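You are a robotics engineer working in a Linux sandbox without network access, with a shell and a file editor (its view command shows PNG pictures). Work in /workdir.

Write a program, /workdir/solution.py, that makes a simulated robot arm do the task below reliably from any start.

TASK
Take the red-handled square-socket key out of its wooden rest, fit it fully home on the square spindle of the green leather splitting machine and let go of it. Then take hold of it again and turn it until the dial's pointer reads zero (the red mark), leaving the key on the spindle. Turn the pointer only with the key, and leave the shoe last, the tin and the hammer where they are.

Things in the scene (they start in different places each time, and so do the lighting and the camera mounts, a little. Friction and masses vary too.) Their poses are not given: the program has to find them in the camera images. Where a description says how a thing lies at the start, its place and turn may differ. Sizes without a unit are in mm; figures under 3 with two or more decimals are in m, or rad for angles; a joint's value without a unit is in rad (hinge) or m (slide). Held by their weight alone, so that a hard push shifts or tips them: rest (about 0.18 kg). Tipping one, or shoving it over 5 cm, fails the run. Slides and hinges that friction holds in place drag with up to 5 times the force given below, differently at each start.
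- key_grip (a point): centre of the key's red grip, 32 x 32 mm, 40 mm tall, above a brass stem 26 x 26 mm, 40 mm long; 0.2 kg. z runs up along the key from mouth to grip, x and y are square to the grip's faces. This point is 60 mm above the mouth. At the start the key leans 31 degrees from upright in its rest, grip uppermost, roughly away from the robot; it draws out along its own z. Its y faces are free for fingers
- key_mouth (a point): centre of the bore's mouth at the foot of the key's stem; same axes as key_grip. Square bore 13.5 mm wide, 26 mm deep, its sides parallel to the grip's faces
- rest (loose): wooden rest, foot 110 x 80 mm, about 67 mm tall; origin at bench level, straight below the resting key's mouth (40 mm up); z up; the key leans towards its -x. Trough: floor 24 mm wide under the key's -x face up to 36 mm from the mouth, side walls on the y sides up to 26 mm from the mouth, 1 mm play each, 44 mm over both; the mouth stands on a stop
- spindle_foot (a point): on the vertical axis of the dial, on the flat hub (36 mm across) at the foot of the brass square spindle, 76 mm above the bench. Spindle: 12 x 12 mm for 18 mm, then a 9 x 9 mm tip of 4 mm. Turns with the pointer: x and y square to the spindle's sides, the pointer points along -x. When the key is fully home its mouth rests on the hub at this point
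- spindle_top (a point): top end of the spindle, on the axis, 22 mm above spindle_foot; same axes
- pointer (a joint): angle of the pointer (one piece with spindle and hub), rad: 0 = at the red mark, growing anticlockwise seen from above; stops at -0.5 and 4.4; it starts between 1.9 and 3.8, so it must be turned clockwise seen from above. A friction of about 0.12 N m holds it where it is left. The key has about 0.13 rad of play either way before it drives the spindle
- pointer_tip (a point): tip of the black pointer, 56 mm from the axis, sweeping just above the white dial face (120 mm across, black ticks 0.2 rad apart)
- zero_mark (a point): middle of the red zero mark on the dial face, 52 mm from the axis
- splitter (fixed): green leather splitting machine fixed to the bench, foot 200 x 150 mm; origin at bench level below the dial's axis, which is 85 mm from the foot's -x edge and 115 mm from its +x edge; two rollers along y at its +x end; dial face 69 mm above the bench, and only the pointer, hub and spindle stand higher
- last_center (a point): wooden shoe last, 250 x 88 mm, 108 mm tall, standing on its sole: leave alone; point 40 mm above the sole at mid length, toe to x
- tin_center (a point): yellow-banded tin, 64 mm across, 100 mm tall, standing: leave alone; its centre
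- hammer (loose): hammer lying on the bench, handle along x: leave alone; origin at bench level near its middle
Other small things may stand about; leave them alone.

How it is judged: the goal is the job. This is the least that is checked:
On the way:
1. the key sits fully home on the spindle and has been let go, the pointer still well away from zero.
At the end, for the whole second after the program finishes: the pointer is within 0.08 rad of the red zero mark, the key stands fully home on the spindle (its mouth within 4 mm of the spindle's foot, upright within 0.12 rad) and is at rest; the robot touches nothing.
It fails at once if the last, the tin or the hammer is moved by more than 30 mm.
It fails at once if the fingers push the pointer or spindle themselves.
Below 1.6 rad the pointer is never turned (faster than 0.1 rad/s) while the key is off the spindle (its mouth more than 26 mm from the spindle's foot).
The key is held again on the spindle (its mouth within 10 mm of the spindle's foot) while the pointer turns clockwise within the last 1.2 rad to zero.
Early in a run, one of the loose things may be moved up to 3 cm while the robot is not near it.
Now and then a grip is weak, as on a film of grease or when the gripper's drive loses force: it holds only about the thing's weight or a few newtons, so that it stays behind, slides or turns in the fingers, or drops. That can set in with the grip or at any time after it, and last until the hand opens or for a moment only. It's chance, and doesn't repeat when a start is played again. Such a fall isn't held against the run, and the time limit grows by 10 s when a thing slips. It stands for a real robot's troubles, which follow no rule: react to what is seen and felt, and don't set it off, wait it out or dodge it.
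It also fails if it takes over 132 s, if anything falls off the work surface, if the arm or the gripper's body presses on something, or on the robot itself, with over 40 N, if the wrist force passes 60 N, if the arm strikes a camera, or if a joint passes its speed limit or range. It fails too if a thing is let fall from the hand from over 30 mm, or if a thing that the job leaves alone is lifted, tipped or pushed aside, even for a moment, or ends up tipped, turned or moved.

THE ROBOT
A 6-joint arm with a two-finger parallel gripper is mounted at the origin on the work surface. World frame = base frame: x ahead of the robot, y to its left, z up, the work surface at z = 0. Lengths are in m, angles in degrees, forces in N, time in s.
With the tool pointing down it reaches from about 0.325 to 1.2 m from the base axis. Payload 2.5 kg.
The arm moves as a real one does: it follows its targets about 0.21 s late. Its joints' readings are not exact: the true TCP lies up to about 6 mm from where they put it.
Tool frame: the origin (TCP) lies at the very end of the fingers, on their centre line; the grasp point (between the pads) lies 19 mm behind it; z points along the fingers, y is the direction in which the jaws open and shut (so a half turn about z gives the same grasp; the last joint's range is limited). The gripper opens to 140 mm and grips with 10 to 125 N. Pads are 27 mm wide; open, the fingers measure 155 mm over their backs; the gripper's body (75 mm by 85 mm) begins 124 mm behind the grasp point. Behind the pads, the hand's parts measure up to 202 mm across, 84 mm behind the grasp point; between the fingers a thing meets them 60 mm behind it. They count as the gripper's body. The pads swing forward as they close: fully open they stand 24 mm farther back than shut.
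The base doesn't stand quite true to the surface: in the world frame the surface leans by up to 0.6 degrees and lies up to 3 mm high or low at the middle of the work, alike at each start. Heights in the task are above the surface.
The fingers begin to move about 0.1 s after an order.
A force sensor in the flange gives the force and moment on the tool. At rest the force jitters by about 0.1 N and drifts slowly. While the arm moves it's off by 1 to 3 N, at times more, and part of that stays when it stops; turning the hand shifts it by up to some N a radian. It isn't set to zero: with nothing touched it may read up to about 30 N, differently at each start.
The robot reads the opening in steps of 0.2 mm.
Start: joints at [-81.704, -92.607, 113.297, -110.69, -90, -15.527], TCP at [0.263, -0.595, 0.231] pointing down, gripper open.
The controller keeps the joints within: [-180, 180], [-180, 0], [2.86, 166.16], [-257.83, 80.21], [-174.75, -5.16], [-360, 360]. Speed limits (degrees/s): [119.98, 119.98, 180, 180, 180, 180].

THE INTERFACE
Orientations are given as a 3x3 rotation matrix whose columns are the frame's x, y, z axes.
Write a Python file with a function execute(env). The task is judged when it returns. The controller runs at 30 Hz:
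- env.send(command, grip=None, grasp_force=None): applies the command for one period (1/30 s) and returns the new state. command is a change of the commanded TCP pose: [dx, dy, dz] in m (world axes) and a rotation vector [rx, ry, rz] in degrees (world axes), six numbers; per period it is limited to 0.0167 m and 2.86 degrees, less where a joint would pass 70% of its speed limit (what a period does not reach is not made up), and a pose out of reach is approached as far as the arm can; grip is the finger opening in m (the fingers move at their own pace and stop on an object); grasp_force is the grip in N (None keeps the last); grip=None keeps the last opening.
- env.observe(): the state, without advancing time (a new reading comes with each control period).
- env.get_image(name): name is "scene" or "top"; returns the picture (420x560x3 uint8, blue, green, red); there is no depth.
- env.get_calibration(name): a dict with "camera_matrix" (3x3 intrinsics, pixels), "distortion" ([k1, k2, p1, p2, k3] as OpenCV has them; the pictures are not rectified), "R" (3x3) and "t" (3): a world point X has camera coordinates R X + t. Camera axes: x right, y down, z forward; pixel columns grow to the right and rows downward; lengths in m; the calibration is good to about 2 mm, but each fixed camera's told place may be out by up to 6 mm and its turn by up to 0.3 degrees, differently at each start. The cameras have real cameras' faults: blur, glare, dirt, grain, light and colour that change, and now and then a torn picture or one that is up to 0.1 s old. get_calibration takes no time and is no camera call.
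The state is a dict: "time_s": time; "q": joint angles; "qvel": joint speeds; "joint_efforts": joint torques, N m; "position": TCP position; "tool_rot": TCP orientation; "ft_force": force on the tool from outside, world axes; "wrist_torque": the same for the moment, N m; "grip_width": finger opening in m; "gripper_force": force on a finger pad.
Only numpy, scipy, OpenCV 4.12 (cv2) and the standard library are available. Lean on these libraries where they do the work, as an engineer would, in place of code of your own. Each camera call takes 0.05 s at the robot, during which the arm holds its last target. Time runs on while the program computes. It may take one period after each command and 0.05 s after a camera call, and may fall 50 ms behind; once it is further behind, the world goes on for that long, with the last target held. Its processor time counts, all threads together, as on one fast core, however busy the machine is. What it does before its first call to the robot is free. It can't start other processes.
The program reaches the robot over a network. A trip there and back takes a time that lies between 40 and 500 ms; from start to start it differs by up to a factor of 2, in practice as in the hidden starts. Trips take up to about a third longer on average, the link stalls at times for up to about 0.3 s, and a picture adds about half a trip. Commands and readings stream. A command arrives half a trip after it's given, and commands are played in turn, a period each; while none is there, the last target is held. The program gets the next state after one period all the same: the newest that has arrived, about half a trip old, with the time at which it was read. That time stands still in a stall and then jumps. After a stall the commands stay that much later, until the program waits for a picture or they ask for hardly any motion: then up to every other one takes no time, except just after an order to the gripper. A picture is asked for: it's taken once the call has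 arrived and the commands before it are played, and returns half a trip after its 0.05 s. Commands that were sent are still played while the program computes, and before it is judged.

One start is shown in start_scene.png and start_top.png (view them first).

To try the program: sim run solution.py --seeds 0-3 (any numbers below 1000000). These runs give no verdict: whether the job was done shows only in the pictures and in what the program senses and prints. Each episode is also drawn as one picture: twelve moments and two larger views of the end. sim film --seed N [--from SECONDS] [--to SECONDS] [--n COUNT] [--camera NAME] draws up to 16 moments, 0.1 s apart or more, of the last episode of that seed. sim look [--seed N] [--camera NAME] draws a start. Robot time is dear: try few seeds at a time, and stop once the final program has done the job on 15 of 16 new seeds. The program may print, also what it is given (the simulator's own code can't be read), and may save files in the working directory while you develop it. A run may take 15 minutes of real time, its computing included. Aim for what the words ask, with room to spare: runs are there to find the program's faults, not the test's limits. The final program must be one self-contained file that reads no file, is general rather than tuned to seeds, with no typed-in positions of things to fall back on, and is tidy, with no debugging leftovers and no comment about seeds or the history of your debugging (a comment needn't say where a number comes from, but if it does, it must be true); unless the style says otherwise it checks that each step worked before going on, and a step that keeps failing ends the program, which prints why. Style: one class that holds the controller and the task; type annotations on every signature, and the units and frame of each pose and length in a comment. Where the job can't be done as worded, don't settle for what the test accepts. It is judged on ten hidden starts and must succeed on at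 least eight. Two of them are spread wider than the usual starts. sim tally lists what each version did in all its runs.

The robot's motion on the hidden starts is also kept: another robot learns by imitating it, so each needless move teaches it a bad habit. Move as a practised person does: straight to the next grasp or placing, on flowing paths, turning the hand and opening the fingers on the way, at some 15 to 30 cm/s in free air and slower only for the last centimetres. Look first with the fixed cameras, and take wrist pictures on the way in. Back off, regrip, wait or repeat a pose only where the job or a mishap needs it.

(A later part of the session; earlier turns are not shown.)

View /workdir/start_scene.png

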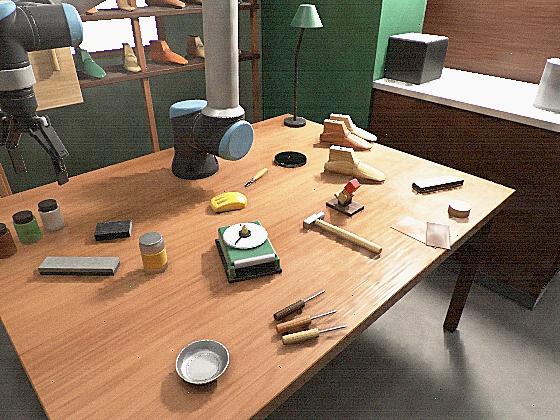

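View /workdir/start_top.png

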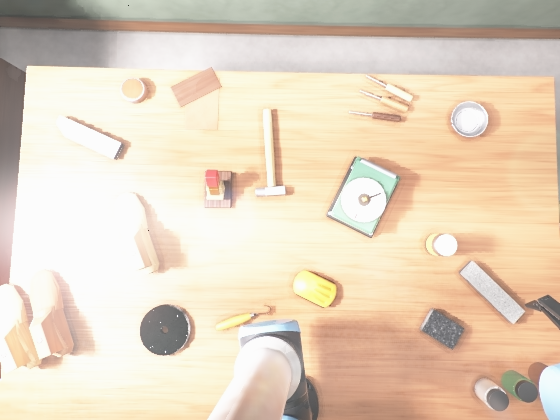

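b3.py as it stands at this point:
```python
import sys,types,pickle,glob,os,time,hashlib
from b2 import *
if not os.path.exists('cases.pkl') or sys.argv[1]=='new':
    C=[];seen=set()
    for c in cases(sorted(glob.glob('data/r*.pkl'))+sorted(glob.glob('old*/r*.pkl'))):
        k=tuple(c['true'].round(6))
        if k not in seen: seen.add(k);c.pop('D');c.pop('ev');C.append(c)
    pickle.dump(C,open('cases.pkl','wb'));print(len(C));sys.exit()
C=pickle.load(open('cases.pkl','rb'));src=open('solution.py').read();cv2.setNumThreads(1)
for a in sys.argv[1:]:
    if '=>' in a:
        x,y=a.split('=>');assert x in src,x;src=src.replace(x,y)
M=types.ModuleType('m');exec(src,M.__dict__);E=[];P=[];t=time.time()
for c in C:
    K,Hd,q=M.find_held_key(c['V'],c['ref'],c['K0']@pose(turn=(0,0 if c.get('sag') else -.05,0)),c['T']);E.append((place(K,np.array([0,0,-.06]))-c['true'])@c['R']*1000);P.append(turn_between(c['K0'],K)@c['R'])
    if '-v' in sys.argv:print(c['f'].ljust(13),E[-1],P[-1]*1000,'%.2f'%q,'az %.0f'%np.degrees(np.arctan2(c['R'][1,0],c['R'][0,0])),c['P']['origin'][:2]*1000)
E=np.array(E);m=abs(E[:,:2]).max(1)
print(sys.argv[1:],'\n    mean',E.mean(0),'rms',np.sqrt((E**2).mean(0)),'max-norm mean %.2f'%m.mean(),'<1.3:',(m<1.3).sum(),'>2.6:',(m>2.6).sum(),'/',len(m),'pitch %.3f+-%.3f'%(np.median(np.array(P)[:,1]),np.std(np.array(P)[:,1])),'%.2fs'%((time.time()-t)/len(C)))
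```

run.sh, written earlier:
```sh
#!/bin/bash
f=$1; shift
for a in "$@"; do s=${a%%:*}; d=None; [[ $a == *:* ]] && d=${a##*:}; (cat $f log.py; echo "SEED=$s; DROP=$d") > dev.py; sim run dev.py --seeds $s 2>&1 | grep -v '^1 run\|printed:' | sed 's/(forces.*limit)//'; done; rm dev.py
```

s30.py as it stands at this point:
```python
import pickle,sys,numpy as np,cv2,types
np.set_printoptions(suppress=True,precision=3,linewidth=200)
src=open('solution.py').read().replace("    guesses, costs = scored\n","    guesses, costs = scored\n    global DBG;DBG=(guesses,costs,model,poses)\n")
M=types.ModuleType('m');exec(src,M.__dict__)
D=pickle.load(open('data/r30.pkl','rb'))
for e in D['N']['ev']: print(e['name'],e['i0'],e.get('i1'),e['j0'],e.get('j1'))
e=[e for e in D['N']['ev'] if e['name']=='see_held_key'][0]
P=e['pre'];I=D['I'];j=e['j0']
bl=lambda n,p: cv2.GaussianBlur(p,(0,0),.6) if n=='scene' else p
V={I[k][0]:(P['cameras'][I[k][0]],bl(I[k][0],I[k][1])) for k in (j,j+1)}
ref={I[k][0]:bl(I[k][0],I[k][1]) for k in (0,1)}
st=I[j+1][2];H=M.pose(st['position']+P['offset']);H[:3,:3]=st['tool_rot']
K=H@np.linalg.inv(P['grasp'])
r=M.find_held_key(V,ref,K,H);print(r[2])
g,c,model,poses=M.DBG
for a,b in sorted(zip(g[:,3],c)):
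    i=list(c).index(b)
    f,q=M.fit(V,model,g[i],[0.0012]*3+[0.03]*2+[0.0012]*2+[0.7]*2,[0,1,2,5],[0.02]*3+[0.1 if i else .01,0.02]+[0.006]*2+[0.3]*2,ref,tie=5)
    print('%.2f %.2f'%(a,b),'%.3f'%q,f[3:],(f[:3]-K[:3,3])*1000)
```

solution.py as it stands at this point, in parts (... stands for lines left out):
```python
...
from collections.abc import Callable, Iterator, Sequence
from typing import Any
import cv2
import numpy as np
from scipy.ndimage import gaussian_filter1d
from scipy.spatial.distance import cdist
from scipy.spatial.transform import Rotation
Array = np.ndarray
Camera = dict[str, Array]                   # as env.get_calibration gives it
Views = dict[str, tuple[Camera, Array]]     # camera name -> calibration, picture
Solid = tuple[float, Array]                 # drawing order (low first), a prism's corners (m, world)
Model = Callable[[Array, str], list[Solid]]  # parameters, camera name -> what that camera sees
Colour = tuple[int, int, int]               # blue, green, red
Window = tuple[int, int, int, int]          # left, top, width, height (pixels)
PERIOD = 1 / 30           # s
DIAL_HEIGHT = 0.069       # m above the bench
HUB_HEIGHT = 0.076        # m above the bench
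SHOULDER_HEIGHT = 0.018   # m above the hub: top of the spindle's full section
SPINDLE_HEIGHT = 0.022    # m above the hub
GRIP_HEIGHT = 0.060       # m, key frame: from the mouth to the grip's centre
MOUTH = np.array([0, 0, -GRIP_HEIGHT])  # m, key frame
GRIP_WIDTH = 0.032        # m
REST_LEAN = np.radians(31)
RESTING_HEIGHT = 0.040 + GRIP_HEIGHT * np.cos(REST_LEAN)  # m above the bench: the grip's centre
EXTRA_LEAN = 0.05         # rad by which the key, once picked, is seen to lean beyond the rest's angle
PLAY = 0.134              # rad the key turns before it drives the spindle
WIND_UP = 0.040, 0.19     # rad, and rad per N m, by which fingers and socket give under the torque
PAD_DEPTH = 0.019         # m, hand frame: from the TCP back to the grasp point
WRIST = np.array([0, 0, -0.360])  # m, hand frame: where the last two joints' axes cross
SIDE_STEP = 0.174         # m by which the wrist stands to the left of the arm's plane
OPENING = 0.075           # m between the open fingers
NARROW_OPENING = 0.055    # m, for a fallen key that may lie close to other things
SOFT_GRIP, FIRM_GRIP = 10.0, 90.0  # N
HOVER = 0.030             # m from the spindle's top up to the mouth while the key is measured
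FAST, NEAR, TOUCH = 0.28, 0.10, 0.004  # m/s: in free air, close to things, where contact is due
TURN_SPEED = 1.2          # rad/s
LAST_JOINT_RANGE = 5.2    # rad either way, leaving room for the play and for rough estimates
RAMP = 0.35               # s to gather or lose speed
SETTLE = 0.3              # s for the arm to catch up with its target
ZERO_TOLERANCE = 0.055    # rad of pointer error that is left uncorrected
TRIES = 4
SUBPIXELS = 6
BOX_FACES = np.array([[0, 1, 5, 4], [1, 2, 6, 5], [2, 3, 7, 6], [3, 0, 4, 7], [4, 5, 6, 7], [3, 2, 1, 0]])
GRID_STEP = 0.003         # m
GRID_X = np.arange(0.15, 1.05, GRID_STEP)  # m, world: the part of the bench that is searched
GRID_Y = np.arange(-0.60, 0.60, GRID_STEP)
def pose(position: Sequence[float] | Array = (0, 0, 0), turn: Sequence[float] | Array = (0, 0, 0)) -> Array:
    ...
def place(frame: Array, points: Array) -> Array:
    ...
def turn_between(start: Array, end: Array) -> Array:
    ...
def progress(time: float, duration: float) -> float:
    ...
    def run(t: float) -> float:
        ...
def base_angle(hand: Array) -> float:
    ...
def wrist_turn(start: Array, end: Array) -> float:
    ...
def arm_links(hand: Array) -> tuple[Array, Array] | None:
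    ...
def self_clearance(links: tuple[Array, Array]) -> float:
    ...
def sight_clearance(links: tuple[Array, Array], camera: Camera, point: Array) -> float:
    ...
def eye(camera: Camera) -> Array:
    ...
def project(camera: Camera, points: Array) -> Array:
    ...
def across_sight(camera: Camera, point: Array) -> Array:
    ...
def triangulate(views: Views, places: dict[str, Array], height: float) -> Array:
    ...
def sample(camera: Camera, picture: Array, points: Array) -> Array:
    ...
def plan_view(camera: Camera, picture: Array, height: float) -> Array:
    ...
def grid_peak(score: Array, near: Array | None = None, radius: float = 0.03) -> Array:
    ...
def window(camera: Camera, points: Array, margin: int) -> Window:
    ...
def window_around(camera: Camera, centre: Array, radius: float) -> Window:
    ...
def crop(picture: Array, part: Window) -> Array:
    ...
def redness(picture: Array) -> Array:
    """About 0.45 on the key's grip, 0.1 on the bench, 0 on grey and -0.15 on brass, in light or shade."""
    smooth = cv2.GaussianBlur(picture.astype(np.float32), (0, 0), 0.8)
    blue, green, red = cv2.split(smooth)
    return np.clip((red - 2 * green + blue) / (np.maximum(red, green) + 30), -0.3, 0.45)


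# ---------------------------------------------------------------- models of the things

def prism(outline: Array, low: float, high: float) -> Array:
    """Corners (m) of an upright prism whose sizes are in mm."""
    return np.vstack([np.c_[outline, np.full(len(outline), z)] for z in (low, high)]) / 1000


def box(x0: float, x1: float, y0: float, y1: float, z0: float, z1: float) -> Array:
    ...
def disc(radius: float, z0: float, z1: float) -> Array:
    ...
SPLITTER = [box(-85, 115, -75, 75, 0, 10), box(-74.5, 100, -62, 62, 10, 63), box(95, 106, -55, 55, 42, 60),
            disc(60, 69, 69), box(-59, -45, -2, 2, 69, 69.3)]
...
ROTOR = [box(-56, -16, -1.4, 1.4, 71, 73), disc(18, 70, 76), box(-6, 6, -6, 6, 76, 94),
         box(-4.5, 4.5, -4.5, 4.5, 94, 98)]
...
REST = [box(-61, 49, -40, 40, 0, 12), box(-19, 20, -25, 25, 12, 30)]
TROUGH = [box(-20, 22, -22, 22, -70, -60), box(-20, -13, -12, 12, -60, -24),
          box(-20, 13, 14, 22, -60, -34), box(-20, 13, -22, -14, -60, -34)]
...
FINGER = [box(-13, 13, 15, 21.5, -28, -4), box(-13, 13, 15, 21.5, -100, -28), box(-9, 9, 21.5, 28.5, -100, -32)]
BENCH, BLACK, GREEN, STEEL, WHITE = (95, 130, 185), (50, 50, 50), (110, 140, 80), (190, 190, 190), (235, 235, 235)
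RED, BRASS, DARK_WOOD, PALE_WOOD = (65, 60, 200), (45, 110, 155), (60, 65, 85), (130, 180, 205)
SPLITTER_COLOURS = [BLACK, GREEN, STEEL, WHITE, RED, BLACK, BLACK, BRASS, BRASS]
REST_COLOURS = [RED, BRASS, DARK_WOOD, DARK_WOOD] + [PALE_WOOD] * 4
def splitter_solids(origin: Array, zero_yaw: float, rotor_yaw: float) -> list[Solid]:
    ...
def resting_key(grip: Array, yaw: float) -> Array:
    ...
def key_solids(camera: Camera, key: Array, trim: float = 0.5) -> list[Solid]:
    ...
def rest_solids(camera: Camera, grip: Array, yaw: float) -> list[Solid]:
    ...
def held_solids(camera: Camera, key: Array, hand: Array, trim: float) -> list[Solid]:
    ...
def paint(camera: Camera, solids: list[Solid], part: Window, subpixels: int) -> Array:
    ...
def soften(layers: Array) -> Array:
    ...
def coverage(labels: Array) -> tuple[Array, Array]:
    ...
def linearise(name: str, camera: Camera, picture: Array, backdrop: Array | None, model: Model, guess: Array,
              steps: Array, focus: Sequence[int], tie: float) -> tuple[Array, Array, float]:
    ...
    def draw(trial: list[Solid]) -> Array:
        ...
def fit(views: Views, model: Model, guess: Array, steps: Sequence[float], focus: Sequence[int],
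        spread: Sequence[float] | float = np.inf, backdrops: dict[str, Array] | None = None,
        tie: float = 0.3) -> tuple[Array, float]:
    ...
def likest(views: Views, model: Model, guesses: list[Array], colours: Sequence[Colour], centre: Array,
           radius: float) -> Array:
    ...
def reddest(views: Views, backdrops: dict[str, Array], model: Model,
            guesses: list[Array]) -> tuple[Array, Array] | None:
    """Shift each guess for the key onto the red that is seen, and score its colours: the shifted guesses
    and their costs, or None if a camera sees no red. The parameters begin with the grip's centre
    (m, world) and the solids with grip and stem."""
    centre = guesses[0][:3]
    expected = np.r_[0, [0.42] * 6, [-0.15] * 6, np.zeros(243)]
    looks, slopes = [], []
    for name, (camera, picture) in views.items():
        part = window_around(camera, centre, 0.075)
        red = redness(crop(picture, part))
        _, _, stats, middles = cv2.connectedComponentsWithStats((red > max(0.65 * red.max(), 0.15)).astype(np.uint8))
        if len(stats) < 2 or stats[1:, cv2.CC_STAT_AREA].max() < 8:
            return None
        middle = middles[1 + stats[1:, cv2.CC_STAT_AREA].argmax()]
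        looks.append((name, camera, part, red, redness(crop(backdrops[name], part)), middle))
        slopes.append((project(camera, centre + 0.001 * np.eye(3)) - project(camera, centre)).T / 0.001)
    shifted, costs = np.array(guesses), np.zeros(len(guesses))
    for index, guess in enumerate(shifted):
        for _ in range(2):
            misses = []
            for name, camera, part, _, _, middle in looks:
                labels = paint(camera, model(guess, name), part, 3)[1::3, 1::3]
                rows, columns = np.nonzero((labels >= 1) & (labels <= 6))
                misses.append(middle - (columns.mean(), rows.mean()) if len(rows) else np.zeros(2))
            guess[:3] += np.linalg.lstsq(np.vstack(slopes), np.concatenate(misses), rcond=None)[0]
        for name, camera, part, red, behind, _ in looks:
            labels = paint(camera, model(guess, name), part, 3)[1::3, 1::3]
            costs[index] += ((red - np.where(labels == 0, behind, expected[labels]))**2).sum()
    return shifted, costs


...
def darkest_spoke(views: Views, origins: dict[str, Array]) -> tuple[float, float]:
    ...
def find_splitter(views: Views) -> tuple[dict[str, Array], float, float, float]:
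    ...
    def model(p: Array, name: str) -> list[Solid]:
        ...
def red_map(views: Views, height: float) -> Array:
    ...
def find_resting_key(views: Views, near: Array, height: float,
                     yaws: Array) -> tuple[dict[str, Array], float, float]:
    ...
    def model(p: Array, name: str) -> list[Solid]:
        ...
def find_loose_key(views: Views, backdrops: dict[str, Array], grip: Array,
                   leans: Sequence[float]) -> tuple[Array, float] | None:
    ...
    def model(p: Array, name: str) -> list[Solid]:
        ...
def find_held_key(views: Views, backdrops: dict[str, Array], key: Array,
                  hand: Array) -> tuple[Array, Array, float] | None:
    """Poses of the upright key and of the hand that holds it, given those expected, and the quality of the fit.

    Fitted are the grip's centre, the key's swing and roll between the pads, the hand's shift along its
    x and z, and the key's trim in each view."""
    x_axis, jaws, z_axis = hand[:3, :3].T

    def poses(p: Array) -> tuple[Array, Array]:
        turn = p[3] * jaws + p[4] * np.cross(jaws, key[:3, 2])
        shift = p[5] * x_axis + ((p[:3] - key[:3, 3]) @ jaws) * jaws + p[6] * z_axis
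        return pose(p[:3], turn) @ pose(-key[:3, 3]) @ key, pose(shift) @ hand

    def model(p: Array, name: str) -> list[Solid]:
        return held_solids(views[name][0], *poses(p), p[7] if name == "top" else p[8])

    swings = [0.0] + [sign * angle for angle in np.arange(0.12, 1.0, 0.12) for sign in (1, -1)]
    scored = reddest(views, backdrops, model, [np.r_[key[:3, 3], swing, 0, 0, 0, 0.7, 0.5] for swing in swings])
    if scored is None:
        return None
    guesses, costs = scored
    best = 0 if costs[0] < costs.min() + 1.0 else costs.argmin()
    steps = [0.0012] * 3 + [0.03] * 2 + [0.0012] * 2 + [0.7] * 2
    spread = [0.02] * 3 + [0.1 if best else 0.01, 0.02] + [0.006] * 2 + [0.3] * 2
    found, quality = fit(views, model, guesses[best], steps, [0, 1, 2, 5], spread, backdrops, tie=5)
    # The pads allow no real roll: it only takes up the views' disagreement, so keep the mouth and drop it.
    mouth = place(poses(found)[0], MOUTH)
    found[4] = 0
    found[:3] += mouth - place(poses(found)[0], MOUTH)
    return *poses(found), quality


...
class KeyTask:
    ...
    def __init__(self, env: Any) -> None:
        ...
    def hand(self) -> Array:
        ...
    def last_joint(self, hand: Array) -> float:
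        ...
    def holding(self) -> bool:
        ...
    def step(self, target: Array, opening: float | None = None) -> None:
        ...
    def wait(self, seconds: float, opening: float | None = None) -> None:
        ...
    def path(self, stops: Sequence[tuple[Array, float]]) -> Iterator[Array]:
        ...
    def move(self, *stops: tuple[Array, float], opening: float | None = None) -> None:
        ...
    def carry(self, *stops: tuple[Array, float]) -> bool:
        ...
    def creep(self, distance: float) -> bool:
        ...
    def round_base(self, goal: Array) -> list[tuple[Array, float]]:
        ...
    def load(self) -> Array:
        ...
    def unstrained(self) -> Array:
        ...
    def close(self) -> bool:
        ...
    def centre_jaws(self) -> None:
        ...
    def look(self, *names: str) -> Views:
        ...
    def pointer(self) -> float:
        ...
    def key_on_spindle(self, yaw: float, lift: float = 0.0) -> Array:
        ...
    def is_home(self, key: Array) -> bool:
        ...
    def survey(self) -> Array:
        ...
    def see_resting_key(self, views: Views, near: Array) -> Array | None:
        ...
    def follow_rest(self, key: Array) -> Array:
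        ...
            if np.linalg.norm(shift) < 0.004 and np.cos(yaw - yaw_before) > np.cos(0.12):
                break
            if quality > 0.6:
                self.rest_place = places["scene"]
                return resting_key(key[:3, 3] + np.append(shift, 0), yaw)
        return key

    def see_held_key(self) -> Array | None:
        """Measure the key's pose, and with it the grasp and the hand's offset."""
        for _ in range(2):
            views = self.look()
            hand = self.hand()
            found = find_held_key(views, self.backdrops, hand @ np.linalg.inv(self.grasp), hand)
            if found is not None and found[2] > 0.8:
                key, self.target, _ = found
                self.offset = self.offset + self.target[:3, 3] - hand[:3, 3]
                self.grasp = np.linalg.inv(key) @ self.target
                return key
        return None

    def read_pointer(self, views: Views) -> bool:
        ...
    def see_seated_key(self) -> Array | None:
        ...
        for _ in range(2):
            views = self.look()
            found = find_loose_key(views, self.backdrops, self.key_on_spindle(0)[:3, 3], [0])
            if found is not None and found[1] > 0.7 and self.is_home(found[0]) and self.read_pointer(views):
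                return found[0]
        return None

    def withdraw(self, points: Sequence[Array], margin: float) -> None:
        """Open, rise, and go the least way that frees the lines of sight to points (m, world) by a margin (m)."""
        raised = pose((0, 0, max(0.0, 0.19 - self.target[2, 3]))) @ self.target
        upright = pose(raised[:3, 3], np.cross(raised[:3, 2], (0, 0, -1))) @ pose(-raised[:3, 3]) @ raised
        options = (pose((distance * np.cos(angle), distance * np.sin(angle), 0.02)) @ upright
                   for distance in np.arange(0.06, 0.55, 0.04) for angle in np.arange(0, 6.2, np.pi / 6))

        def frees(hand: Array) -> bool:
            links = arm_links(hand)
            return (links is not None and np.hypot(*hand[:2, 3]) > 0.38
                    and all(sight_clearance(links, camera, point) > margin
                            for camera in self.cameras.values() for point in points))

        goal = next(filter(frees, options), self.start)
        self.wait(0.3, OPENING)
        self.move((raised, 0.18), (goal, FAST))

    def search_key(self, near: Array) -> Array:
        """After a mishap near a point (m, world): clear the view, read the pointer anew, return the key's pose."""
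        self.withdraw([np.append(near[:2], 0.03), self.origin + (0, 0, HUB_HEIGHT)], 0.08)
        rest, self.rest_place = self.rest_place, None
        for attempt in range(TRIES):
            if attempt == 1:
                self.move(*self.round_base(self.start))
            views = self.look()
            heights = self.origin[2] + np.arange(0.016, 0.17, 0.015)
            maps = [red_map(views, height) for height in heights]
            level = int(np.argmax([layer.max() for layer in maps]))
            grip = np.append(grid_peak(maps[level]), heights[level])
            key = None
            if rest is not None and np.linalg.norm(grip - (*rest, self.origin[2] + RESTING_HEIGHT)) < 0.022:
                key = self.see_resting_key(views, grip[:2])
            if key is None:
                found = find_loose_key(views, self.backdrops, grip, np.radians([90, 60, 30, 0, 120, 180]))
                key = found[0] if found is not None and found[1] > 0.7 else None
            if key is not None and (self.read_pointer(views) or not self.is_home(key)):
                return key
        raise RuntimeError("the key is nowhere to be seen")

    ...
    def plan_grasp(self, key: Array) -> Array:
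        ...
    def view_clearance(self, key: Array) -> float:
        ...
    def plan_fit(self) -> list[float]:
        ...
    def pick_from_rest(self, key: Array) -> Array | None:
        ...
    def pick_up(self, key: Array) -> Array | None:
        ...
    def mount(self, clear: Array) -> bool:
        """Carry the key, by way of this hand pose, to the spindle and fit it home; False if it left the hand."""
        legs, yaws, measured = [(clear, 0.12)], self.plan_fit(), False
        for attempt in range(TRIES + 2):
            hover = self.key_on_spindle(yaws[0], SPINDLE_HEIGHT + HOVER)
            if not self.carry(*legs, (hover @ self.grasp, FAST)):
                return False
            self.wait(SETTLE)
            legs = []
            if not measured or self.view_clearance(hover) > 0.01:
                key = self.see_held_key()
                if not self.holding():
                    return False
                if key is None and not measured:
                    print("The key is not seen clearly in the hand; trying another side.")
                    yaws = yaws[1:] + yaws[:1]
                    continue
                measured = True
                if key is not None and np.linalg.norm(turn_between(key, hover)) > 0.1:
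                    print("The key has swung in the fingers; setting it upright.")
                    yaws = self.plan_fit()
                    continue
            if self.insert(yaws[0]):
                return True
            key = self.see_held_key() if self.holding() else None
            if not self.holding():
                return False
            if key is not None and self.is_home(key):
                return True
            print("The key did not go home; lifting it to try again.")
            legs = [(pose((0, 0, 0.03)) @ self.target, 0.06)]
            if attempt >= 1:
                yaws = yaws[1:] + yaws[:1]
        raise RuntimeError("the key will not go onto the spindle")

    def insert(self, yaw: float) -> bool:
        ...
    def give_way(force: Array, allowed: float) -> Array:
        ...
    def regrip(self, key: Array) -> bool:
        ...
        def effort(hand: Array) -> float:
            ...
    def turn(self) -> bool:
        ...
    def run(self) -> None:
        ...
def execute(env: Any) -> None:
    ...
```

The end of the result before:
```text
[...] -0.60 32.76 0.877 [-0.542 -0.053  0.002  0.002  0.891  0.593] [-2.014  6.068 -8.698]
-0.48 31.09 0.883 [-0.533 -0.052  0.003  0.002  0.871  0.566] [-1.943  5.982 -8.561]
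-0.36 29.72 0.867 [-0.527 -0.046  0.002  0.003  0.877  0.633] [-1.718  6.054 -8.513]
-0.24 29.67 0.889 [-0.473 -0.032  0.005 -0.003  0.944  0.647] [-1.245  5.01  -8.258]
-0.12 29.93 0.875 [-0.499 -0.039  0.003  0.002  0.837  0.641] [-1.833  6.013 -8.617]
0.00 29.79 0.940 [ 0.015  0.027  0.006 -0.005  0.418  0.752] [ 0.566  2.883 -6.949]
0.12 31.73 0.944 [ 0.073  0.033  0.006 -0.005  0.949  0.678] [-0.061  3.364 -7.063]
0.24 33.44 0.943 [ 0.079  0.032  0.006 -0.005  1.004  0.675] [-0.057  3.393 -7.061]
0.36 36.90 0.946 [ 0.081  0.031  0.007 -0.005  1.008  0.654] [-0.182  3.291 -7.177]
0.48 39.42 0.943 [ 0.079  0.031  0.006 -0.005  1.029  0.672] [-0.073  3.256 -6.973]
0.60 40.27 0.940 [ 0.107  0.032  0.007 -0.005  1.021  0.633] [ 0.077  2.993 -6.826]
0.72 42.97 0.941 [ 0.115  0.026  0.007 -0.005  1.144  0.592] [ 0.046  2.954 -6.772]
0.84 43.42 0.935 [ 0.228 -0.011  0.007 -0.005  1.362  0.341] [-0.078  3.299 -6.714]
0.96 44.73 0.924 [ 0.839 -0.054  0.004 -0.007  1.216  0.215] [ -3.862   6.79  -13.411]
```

```bash
cd /workdir && cat >> s30.py <<'E'
o=[]
for i in (0,list(np.round(g[:,3],2)).index(-0.36)):
  f,q=M.fit(V,model,g[i],[0.0012]*3+[0.03]*2+[0.0012]*2+[0.7]*2,[0,1,2,5],[0.02]*3+[0.1 if i else .01,0.02]+[0.006]*2+[0.3]*2,ref,tie=5)
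  row=[]
  for n in V:
    cam,im=V[n];w=M.window_around(cam,K[:3,3]-(0,0,.02),.07);Z=10
    z=cv2.resize(M.crop(im,w).astype('uint8'),None,fx=Z,fy=Z,interpolation=cv2.INTER_CUBIC);row.append(cv2.resize(z,(400,400)));L=M.paint(cam,model(f,n),w,Z);z[(L!=np.roll(L,1,0))|(L!=np.roll(L,1,1))]=(255,255,0)
    row.append(cv2.resize(z,(400,400),interpolation=cv2.INTER_AREA))
  o.append(np.hstack(row))
cv2.imwrite('z.png',np.vstack(o))
E
python3 s30.py >/dev/null
```

View /workdir/z.png

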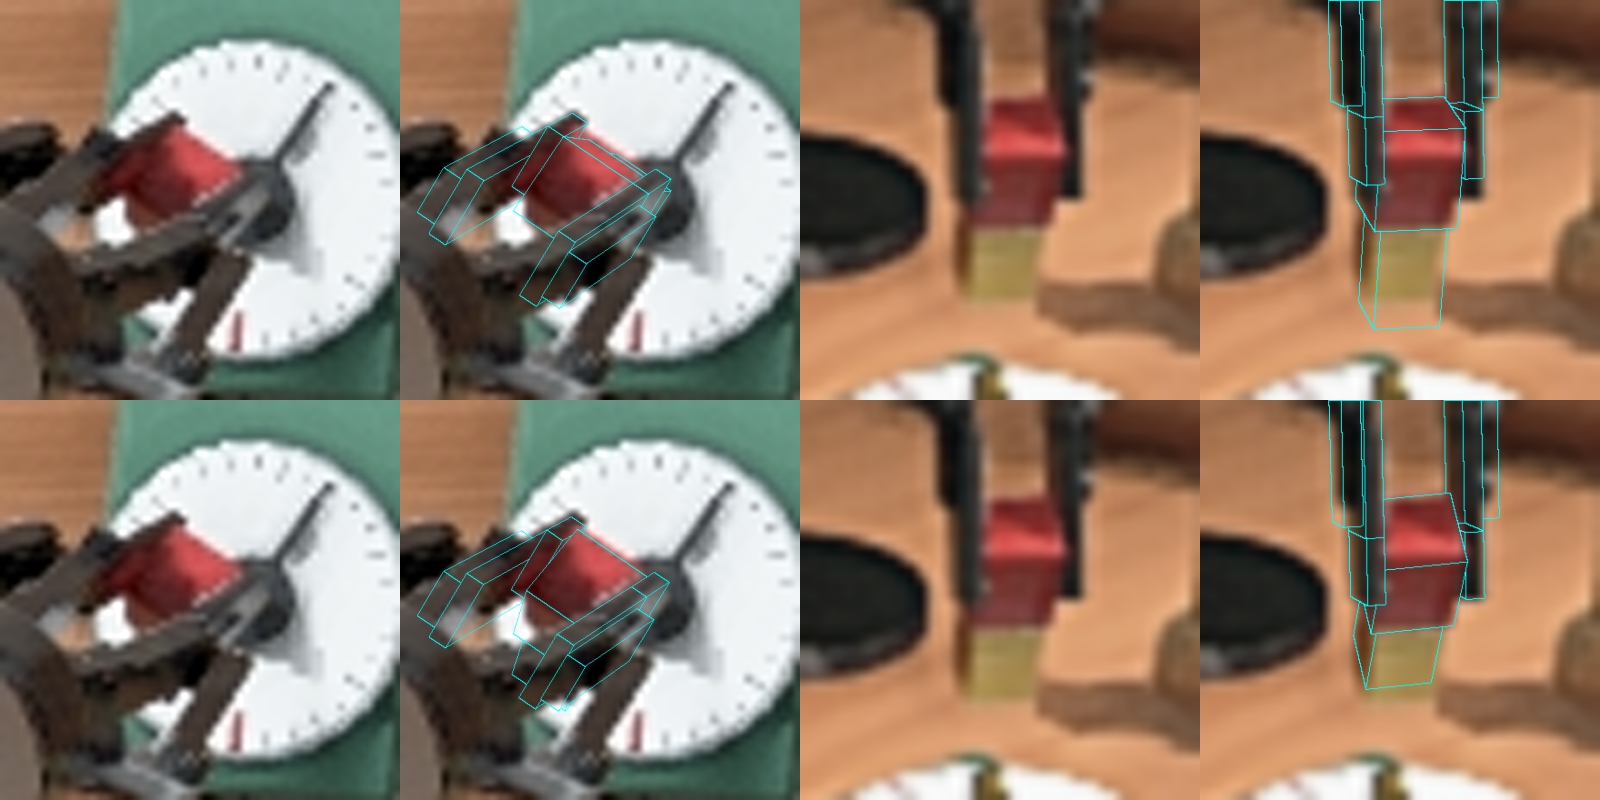

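```bash
cd /workdir && python3 - <<'E'
s=open('solution.py').read()
old=s[s.index("        self.withdraw([np.append(near[:2], 0.03), self.origin + (0, 0, HUB_HEIGHT)], 0.08)"):s.index("            key = None\n            if rest is not None")]
new='''        rest, self.rest_place = self.rest_place, None
        places = [near[:2]] if rest is None else np.linspace(rest, near[:2], 3)
        self.withdraw([np.append(spot, 0.05) for spot in places] + [self.origin + (0, 0, HUB_HEIGHT)], 0.08)
        for attempt in range(TRIES):
            if attempt == 1:
                self.move(*self.round_base(self.start))
            views = self.look()
            heights = self.origin[2] + np.arange(0.016, 0.17, 0.015)
            maps = [red_map(views, height) for height in heights]
            level = int(np.argmax([layer.max() for layer in maps]))
            grip = np.append(grid_peak(maps[level]), heights[level])
            if attempt == 0 and not self.in_view(self.target, [grip], 0.04):
                continue
'''
s=s.replace(old,new)
old=s[s.index("        def frees(hand: Array) -> bool:"):s.index("        self.wait(0.3, OPENING)\n        self.move((raised")]
s=s.replace("\n"+old,'''        goal = next((hand for hand in options if np.hypot(*hand[:2, 3]) > 0.38 and self.in_view(hand, points, margin)),
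                    self.start)
''')
s=s.replace('''    def withdraw(self''','''    def in_view(self, hand: Array, points: Sequence[Array], margin: float) -> bool:
        """Whether at this hand pose the arm is a margin (m) clear of the lines of sight to points (m, world)."""
        links = arm_links(hand)
        return links is not None and all(sight_clearance(links, camera, point) > margin
                                         for camera in self.cameras.values() for point in points)

    def withdraw(self''')
open('solution.py','w').write(s)
E
sed -n '/def in_view/,/handling the key/p' solution.py
cat > sw_tail.py <<'E'

import pickle
def execute(env):
    cv2.setNumThreads(1)
    T=KeyTask(env);key=T.survey();clear=T.pick_from_rest(key);g0=T.grasp.copy();out=[];legs=[(clear,.12)]
    for k,sw in enumerate((0.5,0.3,-0.4)):
        T.grasp=pose(turn=(0,sw,0))@g0
        for yaw in T.plan_fit()[:2 if k!=1 else 1]:
            hover=T.key_on_spindle(yaw,SPINDLE_HEIGHT+HOVER)
            T.carry(*legs,(hover@T.grasp,FAST));legs=[];T.wait(.4)
            V=T.look();H=T.hand()
            out.append(dict(V=V,ref=T.backdrops,T=H,K0=H@np.linalg.inv(T.grasp),Kt=H@np.linalg.inv(g0),sw=sw,yaw=yaw))
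    pickle.dump(out,open('/workdir/data/sw%d.pkl'%int(abs(T.origin[0])*1e5),'wb'))
E
cat solution.py sw_tail.py > inj.py; sim run inj.py --seeds 40-43 | cut -c1-200; ./run.sh solution.py 31:0
```

```text
    def in_view(self, hand: Array, points: Sequence[Array], margin: float) -> bool:
        """Whether at this hand pose the arm is a margin (m) clear of the lines of sight to points (m, world)."""
        links = arm_links(hand)
        return links is not None and all(sight_clearance(links, camera, point) > margin
                                         for camera in self.cameras.values() for point in points)

    def withdraw(self, points: Sequence[Array], margin: float) -> None:
        """Open, rise, and go the least way that frees the lines of sight to points (m, world) by a margin (m)."""
        raised = pose((0, 0, max(0.0, 0.19 - self.target[2, 3]))) @ self.target
        upright = pose(raised[:3, 3], np.cross(raised[:3, 2], (0, 0, -1))) @ pose(-raised[:3, 3]) @ raised
        options = (pose((distance * np.cos(angle), distance * np.sin(angle), 0.02)) @ upright
                   for distance in np.arange(0.06, 0.55, 0.04) for angle in np.arange(0, 6.2, np.pi / 6))
        goal = next((hand for hand in options if np.hypot(*hand[:2, 3]) > 0.38 and self.in_view(hand, points, margin)),
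                    self.start)
        self.wait(0.3, OPENING)
        self.move((raised, 0.18), (goal, FAST))

    def search_key(self, near: Array) -> Array:
        """After a mishap near a point (m, world): clear the view, read the pointer anew, return the key's pose."""
        rest, self.rest_place = self.rest_place, None
        places = [near[:2]] if rest is None else np.linspace(rest, near[:2], 3)
        self.withdraw([np.append(spot, 0.05) for spot in places] + [self.origin + (0, 0, HUB_HEIGHT)], 0.08)
        for attempt in range(TRIES):
            if attempt == 1:
                self.move(*self.round_base(self.start))
            views = self.look()
            heights = self.origin[2] + np.arange(0.016, 0.17, 0.015)
            maps = [red_map(views, height) for height in heights]
            level = int(np.argmax([layer.max() for layer in maps]))
            grip = np.append(grid_peak(maps[level]), heights[level])
            if attempt == 0 and not self.in_view(self.target, [grip], 0.04):
                continue
            key = None
            if rest is not None and np.linalg.norm(grip - (*rest, self.origin[2] + RESTING_HEIGHT)) < 0.022:
                key = self.see_resting_key(views, grip[:2])
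            if key is None:
                found = find_loose_key(views, self.backdrops, grip, np.radians([90, 60, 30, 0, 120, 180]))
                key = found[0] if found is not None and found[1] > 0.7 else None
            if key is not None and (self.read_pointer(views) or not self.is_home(key)):
                return key
        raise RuntimeError("the key is nowhere to be seen")

    # ---- handling the key
seed 40: ran (24.37 s, 0.76 s of it while the program computed)
  peaks (forces smoothed over 0.04 s; joint_speed as a share of its limit): {'wrist_N': 7.95, 'joint_speed': 0.56}
seed 41: ran (26.04 s, 0.89 s of it while the program computed)
  peaks (forces smoothed over 0.04 s; joint_speed as a share of its limit): {'wrist_N': 12.22, 'joint_speed': 0.7}
seed 42: ran (27.12 s, 0.88 s of it while the program computed)
  peaks (forces smoothed over 0.04 s; joint_speed as a share of its limit): {'wrist_N': 10.46, 'joint_speed': 0.7}
seed 43: ran (28.04 s, 0.98 s of it while the program computed)
  peaks (forces smoothed over 0.04 s; joint_speed as a share of its limit): {'wrist_N': 9.52, 'joint_speed': 0.7}
seed 40 drawn, picture: /workdir/pics/film_57_40.png
seed 41 drawn, picture: /workdir/pics/film_57_41.png
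seed 42 drawn, picture: /workdir/pics/film_57_42.png
seed 43 drawn, picture: /workdir/pics/film_57_43.png
4 run
seed 31: ran (36.81 s, 1.88 s of it while the program computed)
  peaks : {'wrist_N': 16.21, 'joint_speed': 0.48}
    The key is not in the hand; looking for it.
    Done: the key is home and the pointer reads -0.011 rad.
seed 31 drawn, picture: /workdir/pics/film_58_31.png
```

```bash
cd /workdir && cat > s31.py <<'E'
import pickle,sys,glob,numpy as np,cv2,types,time
np.set_printoptions(suppress=True,precision=2,linewidth=250)
src=open('solution.py').read().replace("    guesses, costs = scored\n","    guesses, costs = scored\n    global DBG;DBG=(guesses,costs,model,poses)\n")
for a in sys.argv[1:]:
    if '=>' in a:
        x,y=a.split('=>');assert x in src,x;src=src.replace(x,y)
M=types.ModuleType('m');exec(src,M.__dict__);cv2.setNumThreads(1)
C=[c for f in sorted(glob.glob('data/sw*.pkl')) for c in pickle.load(open(f,'rb'))]
D=pickle.load(open('data/r30.pkl','rb'))
e=[e for e in D['N']['ev'] if e['name']=='see_held_key'][0]
P=e['pre'];I=D['I'];j=e['j0']
bl=lambda n,p: cv2.GaussianBlur(p,(0,0),.6) if n=='scene' else p
st=I[j+1][2];H=M.pose(st['position']+P['offset']);H[:3,:3]=st['tool_rot'];K=H@np.linalg.inv(P['grasp'])
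C.append(dict(V={I[k][0]:(P['cameras'][I[k][0]],bl(I[k][0],I[k][1])) for k in (j,j+1)},ref={I[k][0]:bl(I[k][0],I[k][1]) for k in (0,1)},T=H,K0=K,Kt=K@M.pose(turn=(0,-.4,0)),sw=-.4))
for c in C:
    t=time.time();r=M.find_held_key(c['V'],c['ref'],c['K0'],c['T']);j=c['T'][:3,1];g,k,_,_=M.DBG;o=np.argsort(g[:,3])
    s=(c['K0'][:3,3]-M.eye(c['V']['scene'][0]))[:2]
    print('true %.2f got %.2f q %.2f side %.2f %.2fs'%(M.turn_between(c['K0'],c['Kt'])@j,M.turn_between(c['K0'],r[0])@j,r[2],abs(j[:2]@s)/np.linalg.norm(s),time.time()-t),(k-k[0])[o].round(1))
E
python3 s31.py
```

```text
true 0.50 got 0.54 q 0.95 side 0.96 0.77s [ -7.3  -7.1  -5.3  -6.2  -4.7  -2.8   0.4   2.8   0.   -4.6  -7.4  -8.5 -11.9 -10.8  -9.7  -7.9  -6. ]
true 0.50 got -0.68 q 0.95 side 0.96 0.64s [-5.9 -5.4 -5.7 -5.5 -4.  -3.4 -1.7 -0.4  0.   1.  -0.4 -4.2 -3.8 -4.8 -3.5 -2.3 -0.6]
true 0.30 got 0.32 q 0.95 side 0.96 0.50s [ 1.1  2.8  2.4  3.3  3.   2.   0.5 -0.7  0.   0.7 -0.7 -2.1  0.9  2.2  4.4  5.8  7.9]
true -0.40 got 0.11 q 0.84 side 0.96 0.63s [ 9.4  9.8  8.9  6.8  4.8  3.9  2.6  2.   0.  -2.3  1.1  4.9  7.4 10.3 11.5 12.5 12.8]
Traceback (most recent call last):
  File "/workdir/s31.py", line 18, in <module>
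    print('true %.2f got %.2f q %.2f side %.2f %.2fs'%(M.turn_between(c['K0'],c['Kt'])@j,M.turn_between(c['K0'],r[0])@j,r[2],abs(j[:2]@s)/np.linalg.norm(s),time.time()-t),(k-k[0])[o].round(1))
                                                                                                                ~^^^
TypeError: 'NoneType' object is not subscriptable
```

```bash
cd /workdir && python3 - <<'E'
s=open('s31.py').read()
s=s[:s.index("for c in C:\n    t=")]+'''o2=[]
for n_,c in enumerate(C):
    t=time.time();r=M.find_held_key(c['V'],c['ref'],c['K0'],c['T']);j=c['T'][:3,1];g,k,_,_=M.DBG;o=np.argsort(g[:,3])
    s=(c['K0'][:3,3]-M.eye(c['V']['scene'][0]))[:2]
    if r is None:print(n_,'None')
    else:print(n_,'true %.2f got %.2f q %.2f side %.2f %.2fs'%(M.turn_between(c['K0'],c['Kt'])@j,M.turn_between(c['K0'],r[0])@j,r[2],abs(j[:2]@s)/np.linalg.norm(s),time.time()-t),(k-k[0])[o].round(1))
    for n,(cam,im) in c['V'].items():
        w=M.window_around(cam,c['K0'][:3,3]-(0,0,.02),.07);Z=6
        z=cv2.resize(M.crop(im,w).astype('uint8'),None,fx=Z,fy=Z,interpolation=cv2.INTER_CUBIC)
        if r is not None:
            L=M.paint(cam,M.held_solids(cam,r[0],r[1],0),w,Z);z[(L!=np.roll(L,1,0))|(L!=np.roll(L,1,1))]=(255,255,0)
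        z=cv2.resize(z,(220,220),interpolation=cv2.INTER_AREA);cv2.putText(z,str(n_),(3,15),0,.5,(0,255,255));o2.append(z)
o2+=[o2[0]*0]*(-len(o2)%8)
cv2.imwrite('z.png',np.vstack([np.hstack(o2[i:i+8]) for i in range(0,len(o2),8)]))
'''
open('s31.py','w').write(s)
E
python3 s31.py
```

View /workdir/z.png

```text
0 true 0.50 got 0.54 q 0.95 side 0.96 1.43s [ -7.3  -7.1  -5.3  -6.2  -4.7  -2.8   0.4   2.8   0.   -4.6  -7.4  -8.5 -11.9 -10.8  -9.7  -7.9  -6. ]
1 true 0.50 got -0.68 q 0.95 side 0.96 0.53s [-5.9 -5.4 -5.7 -5.5 -4.  -3.4 -1.7 -0.4  0.   1.  -0.4 -4.2 -3.8 -4.8 -3.5 -2.3 -0.6]
2 true 0.30 got 0.32 q 0.95 side 0.96 0.52s [ 1.1  2.8  2.4  3.3  3.   2.   0.5 -0.7  0.   0.7 -0.7 -2.1  0.9  2.2  4.4  5.8  7.9]
3 true -0.40 got 0.11 q 0.84 side 0.96 0.61s [ 9.4  9.8  8.9  6.8  4.8  3.9  2.6  2.   0.  -2.3  1.1  4.9  7.4 10.3 11.5 12.5 12.8]
4 None
5 true 0.50 got 0.54 q 0.96 side 0.72 0.46s [15.1 14.5 11.9  8.1  6.3  4.7  2.6  1.4  0.  -0.1 -3.  -5.3 -6.3 -4.9 -1.4  2.1  6.5]
6 true 0.50 got 0.55 q 0.93 side 0.90 0.57s [-0.   1.5  1.2  0.8  1.   2.5  3.1  5.3  0.  -3.6 -7.2 -9.  -9.6 -9.8 -6.8 -2.7 -0.4]
7 true 0.30 got 0.34 q 0.95 side 0.90 0.42s [ 3.7  5.4  3.5  2.5  2.7  4.4  4.5  3.6  0.  -2.  -4.1 -3.9 -1.7 -0.8  2.7  5.1  7.3]
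8 true -0.40 got -0.02 q 0.43 side 0.53 0.69s [15.  10.9  6.1  5.   3.2  2.2  1.9  0.6  0.  -0.1  3.3  9.6 12.7 15.8 18.6 21.4 24.4]
9 true -0.40 got -0.37 q 0.97 side 0.82 0.48s [17.6 11.6  6.6  0.9 -3.6 -6.2 -6.6 -3.4  0.   5.  10.6 14.3 16.1 17.7 16.9 18.6 16.9]
10 true 0.50 got -0.82 q 0.88 side 0.59 0.59s [-5.  -6.2 -6.  -1.  -0.4  3.8  6.5  1.8  0.   0.2 -3.6 -4.3 -2.7 -3.2 -1.7  1.3  2. ]
11 true 0.50 got 0.53 q 0.96 side 0.87 0.62s [ 4.3  4.6  5.2  5.2  5.   3.9  2.8  1.3  0.  -0.5  1.4 -0.6 -0.2 -0.8 -1.1 -1.5 -1. ]
12 true 0.30 got 0.29 q 0.98 side 0.86 0.69s [10.6 11.1 12.2 11.6 11.   9.9  7.3  3.7  0.  -2.9 -4.  -2.4 -0.8  1.3  2.4  3.6  3.9]
13 None
14 true -0.40 got 0.01 q 0.93 side 0.60 0.65s [10.7  9.9  9.3  8.4  5.9  2.9  1.1  0.4  0.   2.8  3.6  7.1 10.4 14.2 17.4 19.  19.9]
15 true 0.50 got 0.48 q 0.97 side 0.99 0.37s [-2.3 -2.6 -3.6 -3.3 -1.8  3.1  4.8  4.7  0.  -3.1 -5.3 -5.8 -5.2 -3.4 -1.8 -2.  -1.8]
16 true 0.50 got 0.49 q 0.91 side 0.06 0.52s [-3.7 -4.2 -3.8 -4.6 -3.4 -1.3  1.3  3.9  0.  -2.8 -5.1 -6.2 -5.  -3.4 -2.5 -1.3 -0.5]
17 true 0.30 got 0.02 q 0.86 side 1.00 0.46s [11.8 12.6 11.7 10.7  9.7  7.6  4.7  1.4  0.   0.9  1.4  3.7  7.1  9.8 13.  15.2 16.5]
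18 true -0.40 got -0.00 q 0.96 side 0.01 0.41s [ 2.1  0.7  0.7  0.4  0.3  0.6  0.   0.4  0.   0.8  2.2  3.6  4.3  8.3 10.4 13.1 14.7]
19 true -0.40 got -0.40 q 0.85 side 0.99 0.43s [ 2.4  1.4  0.5 -0.  -1.2 -3.8 -2.6 -2.8  0.   0.9  3.9  4.4  3.6  5.2  4.8  3.3  5.8]
20 true -0.40 got 0.02 q 0.94 side 0.25 0.41s [ 7.2  6.2  5.1  3.   1.3 -0.1 -0.1  0.1  0.   1.9  3.7  7.1  9.6 10.5 13.2 13.6 14.9]
```

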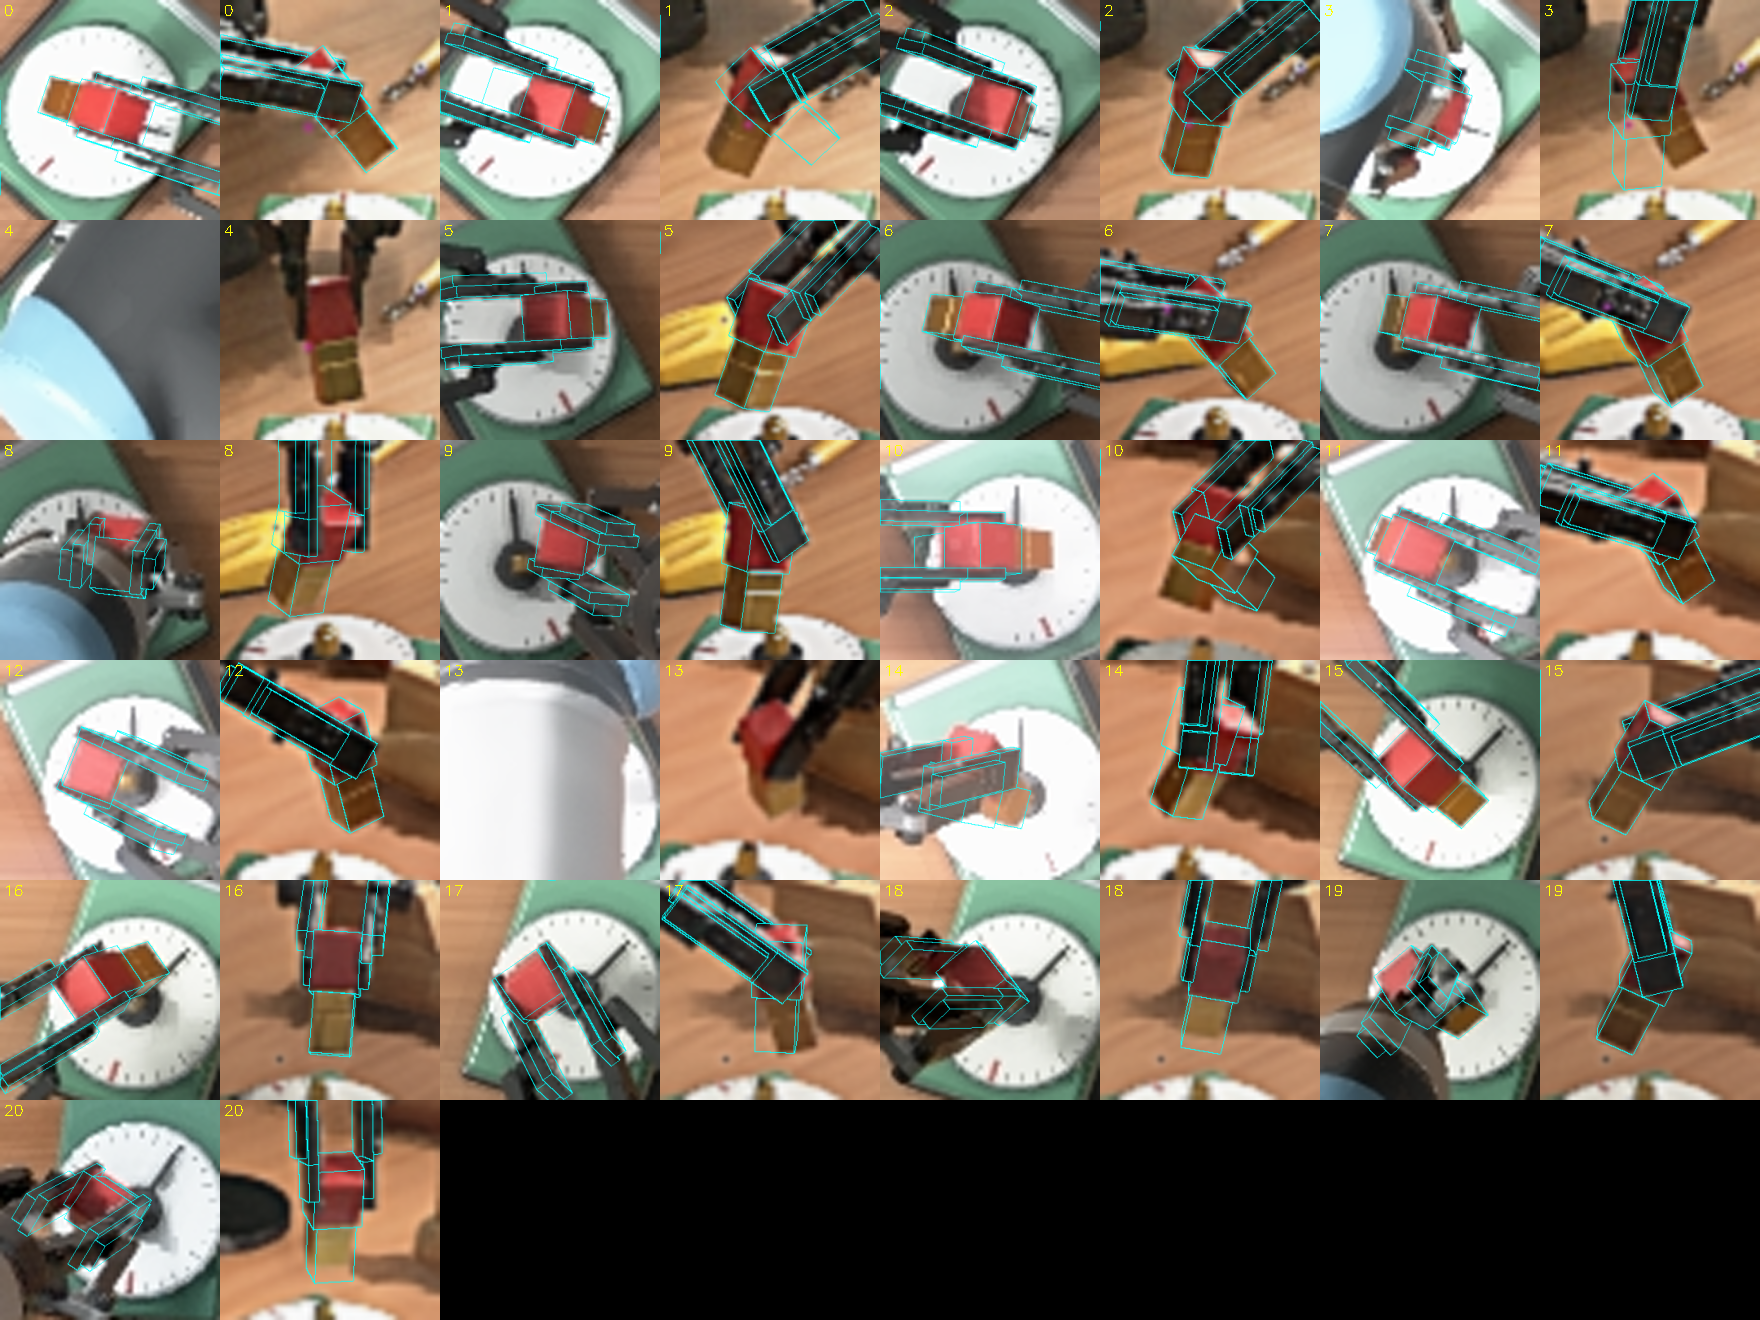

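```bash
cd /workdir && cp solution.py prev.py && python3 - <<'E'
s=open('solution.py').read()
s=s.replace('''# ---------------------------------------------------------------- models of the things
''','''def hues(picture: Array) -> Array:
    """Two layers: redness, and yellowness, which is about 0.45 on brass, 0.25 on the bench and 0 on red or grey."""
    blue, green, _ = cv2.split(cv2.GaussianBlur(picture, (0, 0), 0.8))
    return np.dstack([redness(picture), np.clip((green - blue) / (green + 30), 0, 0.45)])


# ---------------------------------------------------------------- models of the things
''')
s=s.replace('''    expected = np.r_[0, [0.42] * 6, [-0.15] * 6, np.zeros(243)]
''','''    expected = np.repeat([(0, 0), (0.42, 0), (-0.15, 0.45), (0, 0)], [1, 6, 6, 243], 0)  # hues by label
''')
s=s.replace('''        red = redness(crop(picture, part))
        _, _, stats''','''        seen = hues(crop(picture, part))
        red = seen[..., 0]
        _, _, stats''')
s=s.replace("looks.append((name, camera, part, red, redness(crop(backdrops[name], part)), middle))","looks.append((name, camera, part, seen, hues(crop(backdrops[name], part)), middle))")
s=s.replace("for name, camera, part, red, behind, _ in looks:","for name, camera, part, seen, behind, _ in looks:")
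s=s.replace("((red - np.where(labels == 0, behind, expected[labels]))**2).sum()","((seen - np.where(labels[..., None] == 0, behind, expected[labels]))**2).sum()")
open('solution.py','w').write(s)
E
python3 s31.py; python3 b3.py x=\>x
cat > s32.py <<'E'
import pickle,numpy as np,types,cv2
np.set_printoptions(suppress=True,precision=2,linewidth=250)
src=open('solution.py').read().replace("    guesses, costs = scored\n","    guesses, costs = scored\n    global DBG;DBG=(guesses,costs);return\n")
M=types.ModuleType('m');exec(src,M.__dict__)
R=[]
for c in pickle.load(open('cases.pkl','rb')):
    M.find_held_key(c['V'],c['ref'],c['K0']@M.pose(turn=(0,0 if c.get('sag') else -.05,0)),c['T']);g,k=M.DBG;R.append((round(g[k.argmin(),3],2),round(k[0]-k.min(),1)))
print([(float(a),float(b)) for a,b in R if b>0],len(R))
E
python3 s32.py
```

```text
0 true 0.50 got 0.54 q 0.95 side 0.96 0.75s [ 11.2  11.4  12.2   8.5   6.1   4.2   3.8   3.5   0.   -6.8 -13.9 -19.8 -26.  -20.9 -14.7  -8.   -1.2]
1 true 0.50 got 0.52 q 0.95 side 0.96 0.38s [24.6 21.8 18.3 14.8 13.3  9.7  7.8  4.1  0.  -1.1 -3.9 -9.4 -6.8 -1.8  5.1 10.2 15.4]
2 true 0.30 got 0.32 q 0.95 side 0.96 0.53s [34.6 33.  29.1 25.7 22.  17.1 10.2  3.9  0.  -1.8 -2.5  0.7 10.7 17.4 24.1 29.2 33.6]
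3 true -0.40 got 0.11 q 0.84 side 0.96 0.63s [35.  30.1 23.8 15.6  9.1  6.4  4.   2.2  0.  -1.5  3.5 11.1 17.5 23.5 26.2 27.6 29.4]
4 None
5 true 0.50 got 0.54 q 0.96 side 0.72 0.40s [ 39.8  36.6  32.   24.7  20.3  15.7  10.2   5.7   0.   -2.1  -6.   -8.9 -10.9  -6.7   0.3   6.5  12.7]
6 true 0.50 got 0.55 q 0.93 side 0.90 0.53s [ 11.3  13.6  14.2  13.1  10.9   9.4   5.8   6.9   0.   -5.2 -12.1 -17.2 -20.2 -21.4 -16.1  -7.1  -0.7]
7 true 0.30 got 0.34 q 0.95 side 0.90 0.60s [15.2 19.6 17.9 17.5 16.3 13.9  9.6  3.9  0.  -4.  -8.  -7.8 -3.5 -0.4  7.4 13.2 19.8]
8 true -0.40 got -0.02 q 0.43 side 0.53 0.80s [31.4 22.4 14.4  9.9  4.7  1.9  1.1 -0.5  0.   1.1  6.8 16.4 22.1 28.  32.8 37.3 41.2]
9 true -0.40 got -0.37 q 0.97 side 0.82 0.39s [ 28.   17.3   8.1  -1.5  -9.2 -13.3 -13.3  -7.6   0.   10.5  21.6  28.9  33.4  38.3  40.8  46.1  47.1]
10 true 0.50 got 0.48 q 0.97 side 0.59 0.50s [ 9.4  6.2  5.   6.6  5.6  6.6  6.4  0.6  0.   0.6 -5.3 -5.8 -3.2 -1.2  4.1 11.  16. ]
11 true 0.50 got 0.52 q 0.96 side 0.87 0.62s [31.6 29.8 28.1 25.4 21.9 17.3 12.3  6.1  0.  -4.1 -4.6 -7.9 -5.6 -2.   1.2  4.6  8.7]
12 true 0.30 got 0.29 q 0.98 side 0.86 0.57s [39.  37.6 36.2 32.7 28.5 23.6 16.1  7.6  0.  -6.6 -8.6 -5.7  0.4  6.1 10.6 15.4 18.3]
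13 None
14 true -0.40 got -0.38 q 0.97 side 0.60 0.82s [29.6 24.3 18.8 11.9  3.1 -3.1 -3.9 -2.8  0.   5.1 10.3 18.9 26.2 35.8 41.9 46.1 47.9]
15 true 0.50 got 0.48 q 0.97 side 0.99 1.84s [ 11.7  12.8  10.    8.5   6.3   7.7   6.1   5.6   0.   -6.8 -12.9 -15.8 -14.8  -7.2  -0.8   1.5   4.7]
16 true 0.50 got 0.49 q 0.91 side 0.06 0.61s [ 10.2   7.2   5.7   3.7   2.3   2.2   2.7   4.    0.   -2.6  -7.5 -11.4 -10.8  -5.7  -1.3   3.3   6.6]
17 true 0.30 got 0.29 q 0.93 side 1.00 0.59s [33.3 31.9 28.9 24.7 21.9 17.3 11.1  4.7  0.  -1.4 -0.6  6.4 15.4 22.2 28.9 32.9 34.4]
18 true -0.40 got -0.00 q 0.96 side 0.01 0.48s [10.1  6.3  4.1  1.5  0.3  0.4 -0.4  0.2  0.   3.3  9.  15.6 19.9 29.9 36.  42.6 48.8]
19 true -0.40 got -0.40 q 0.85 side 0.99 0.72s [16.  11.   6.5  2.  -2.8 -8.5 -6.3 -2.4  0.   0.   4.1  7.7 11.9 18.3 20.9 21.  24.6]
20 true -0.40 got 0.02 q 0.94 side 0.25 0.65s [16.2 12.1  8.8  4.5  1.8 -0.9 -0.8 -0.3  0.   6.5 13.8 22.1 28.5 33.1 40.2 45.  48.7]
['x=>x'] 
    mean [-0.5  0.1  0.6] rms [ 1.6  0.7  1.2] max-norm mean 1.08 <1.3: 12 >2.6: 1 / 14 pitch -0.052+-0.023 0.93s
[(-0.24, 6.5), (0.12, 1.8), (-0.24, 9.6), (0.12, 0.4), (0.12, 0.1), (-0.12, 0.2)] 14
```

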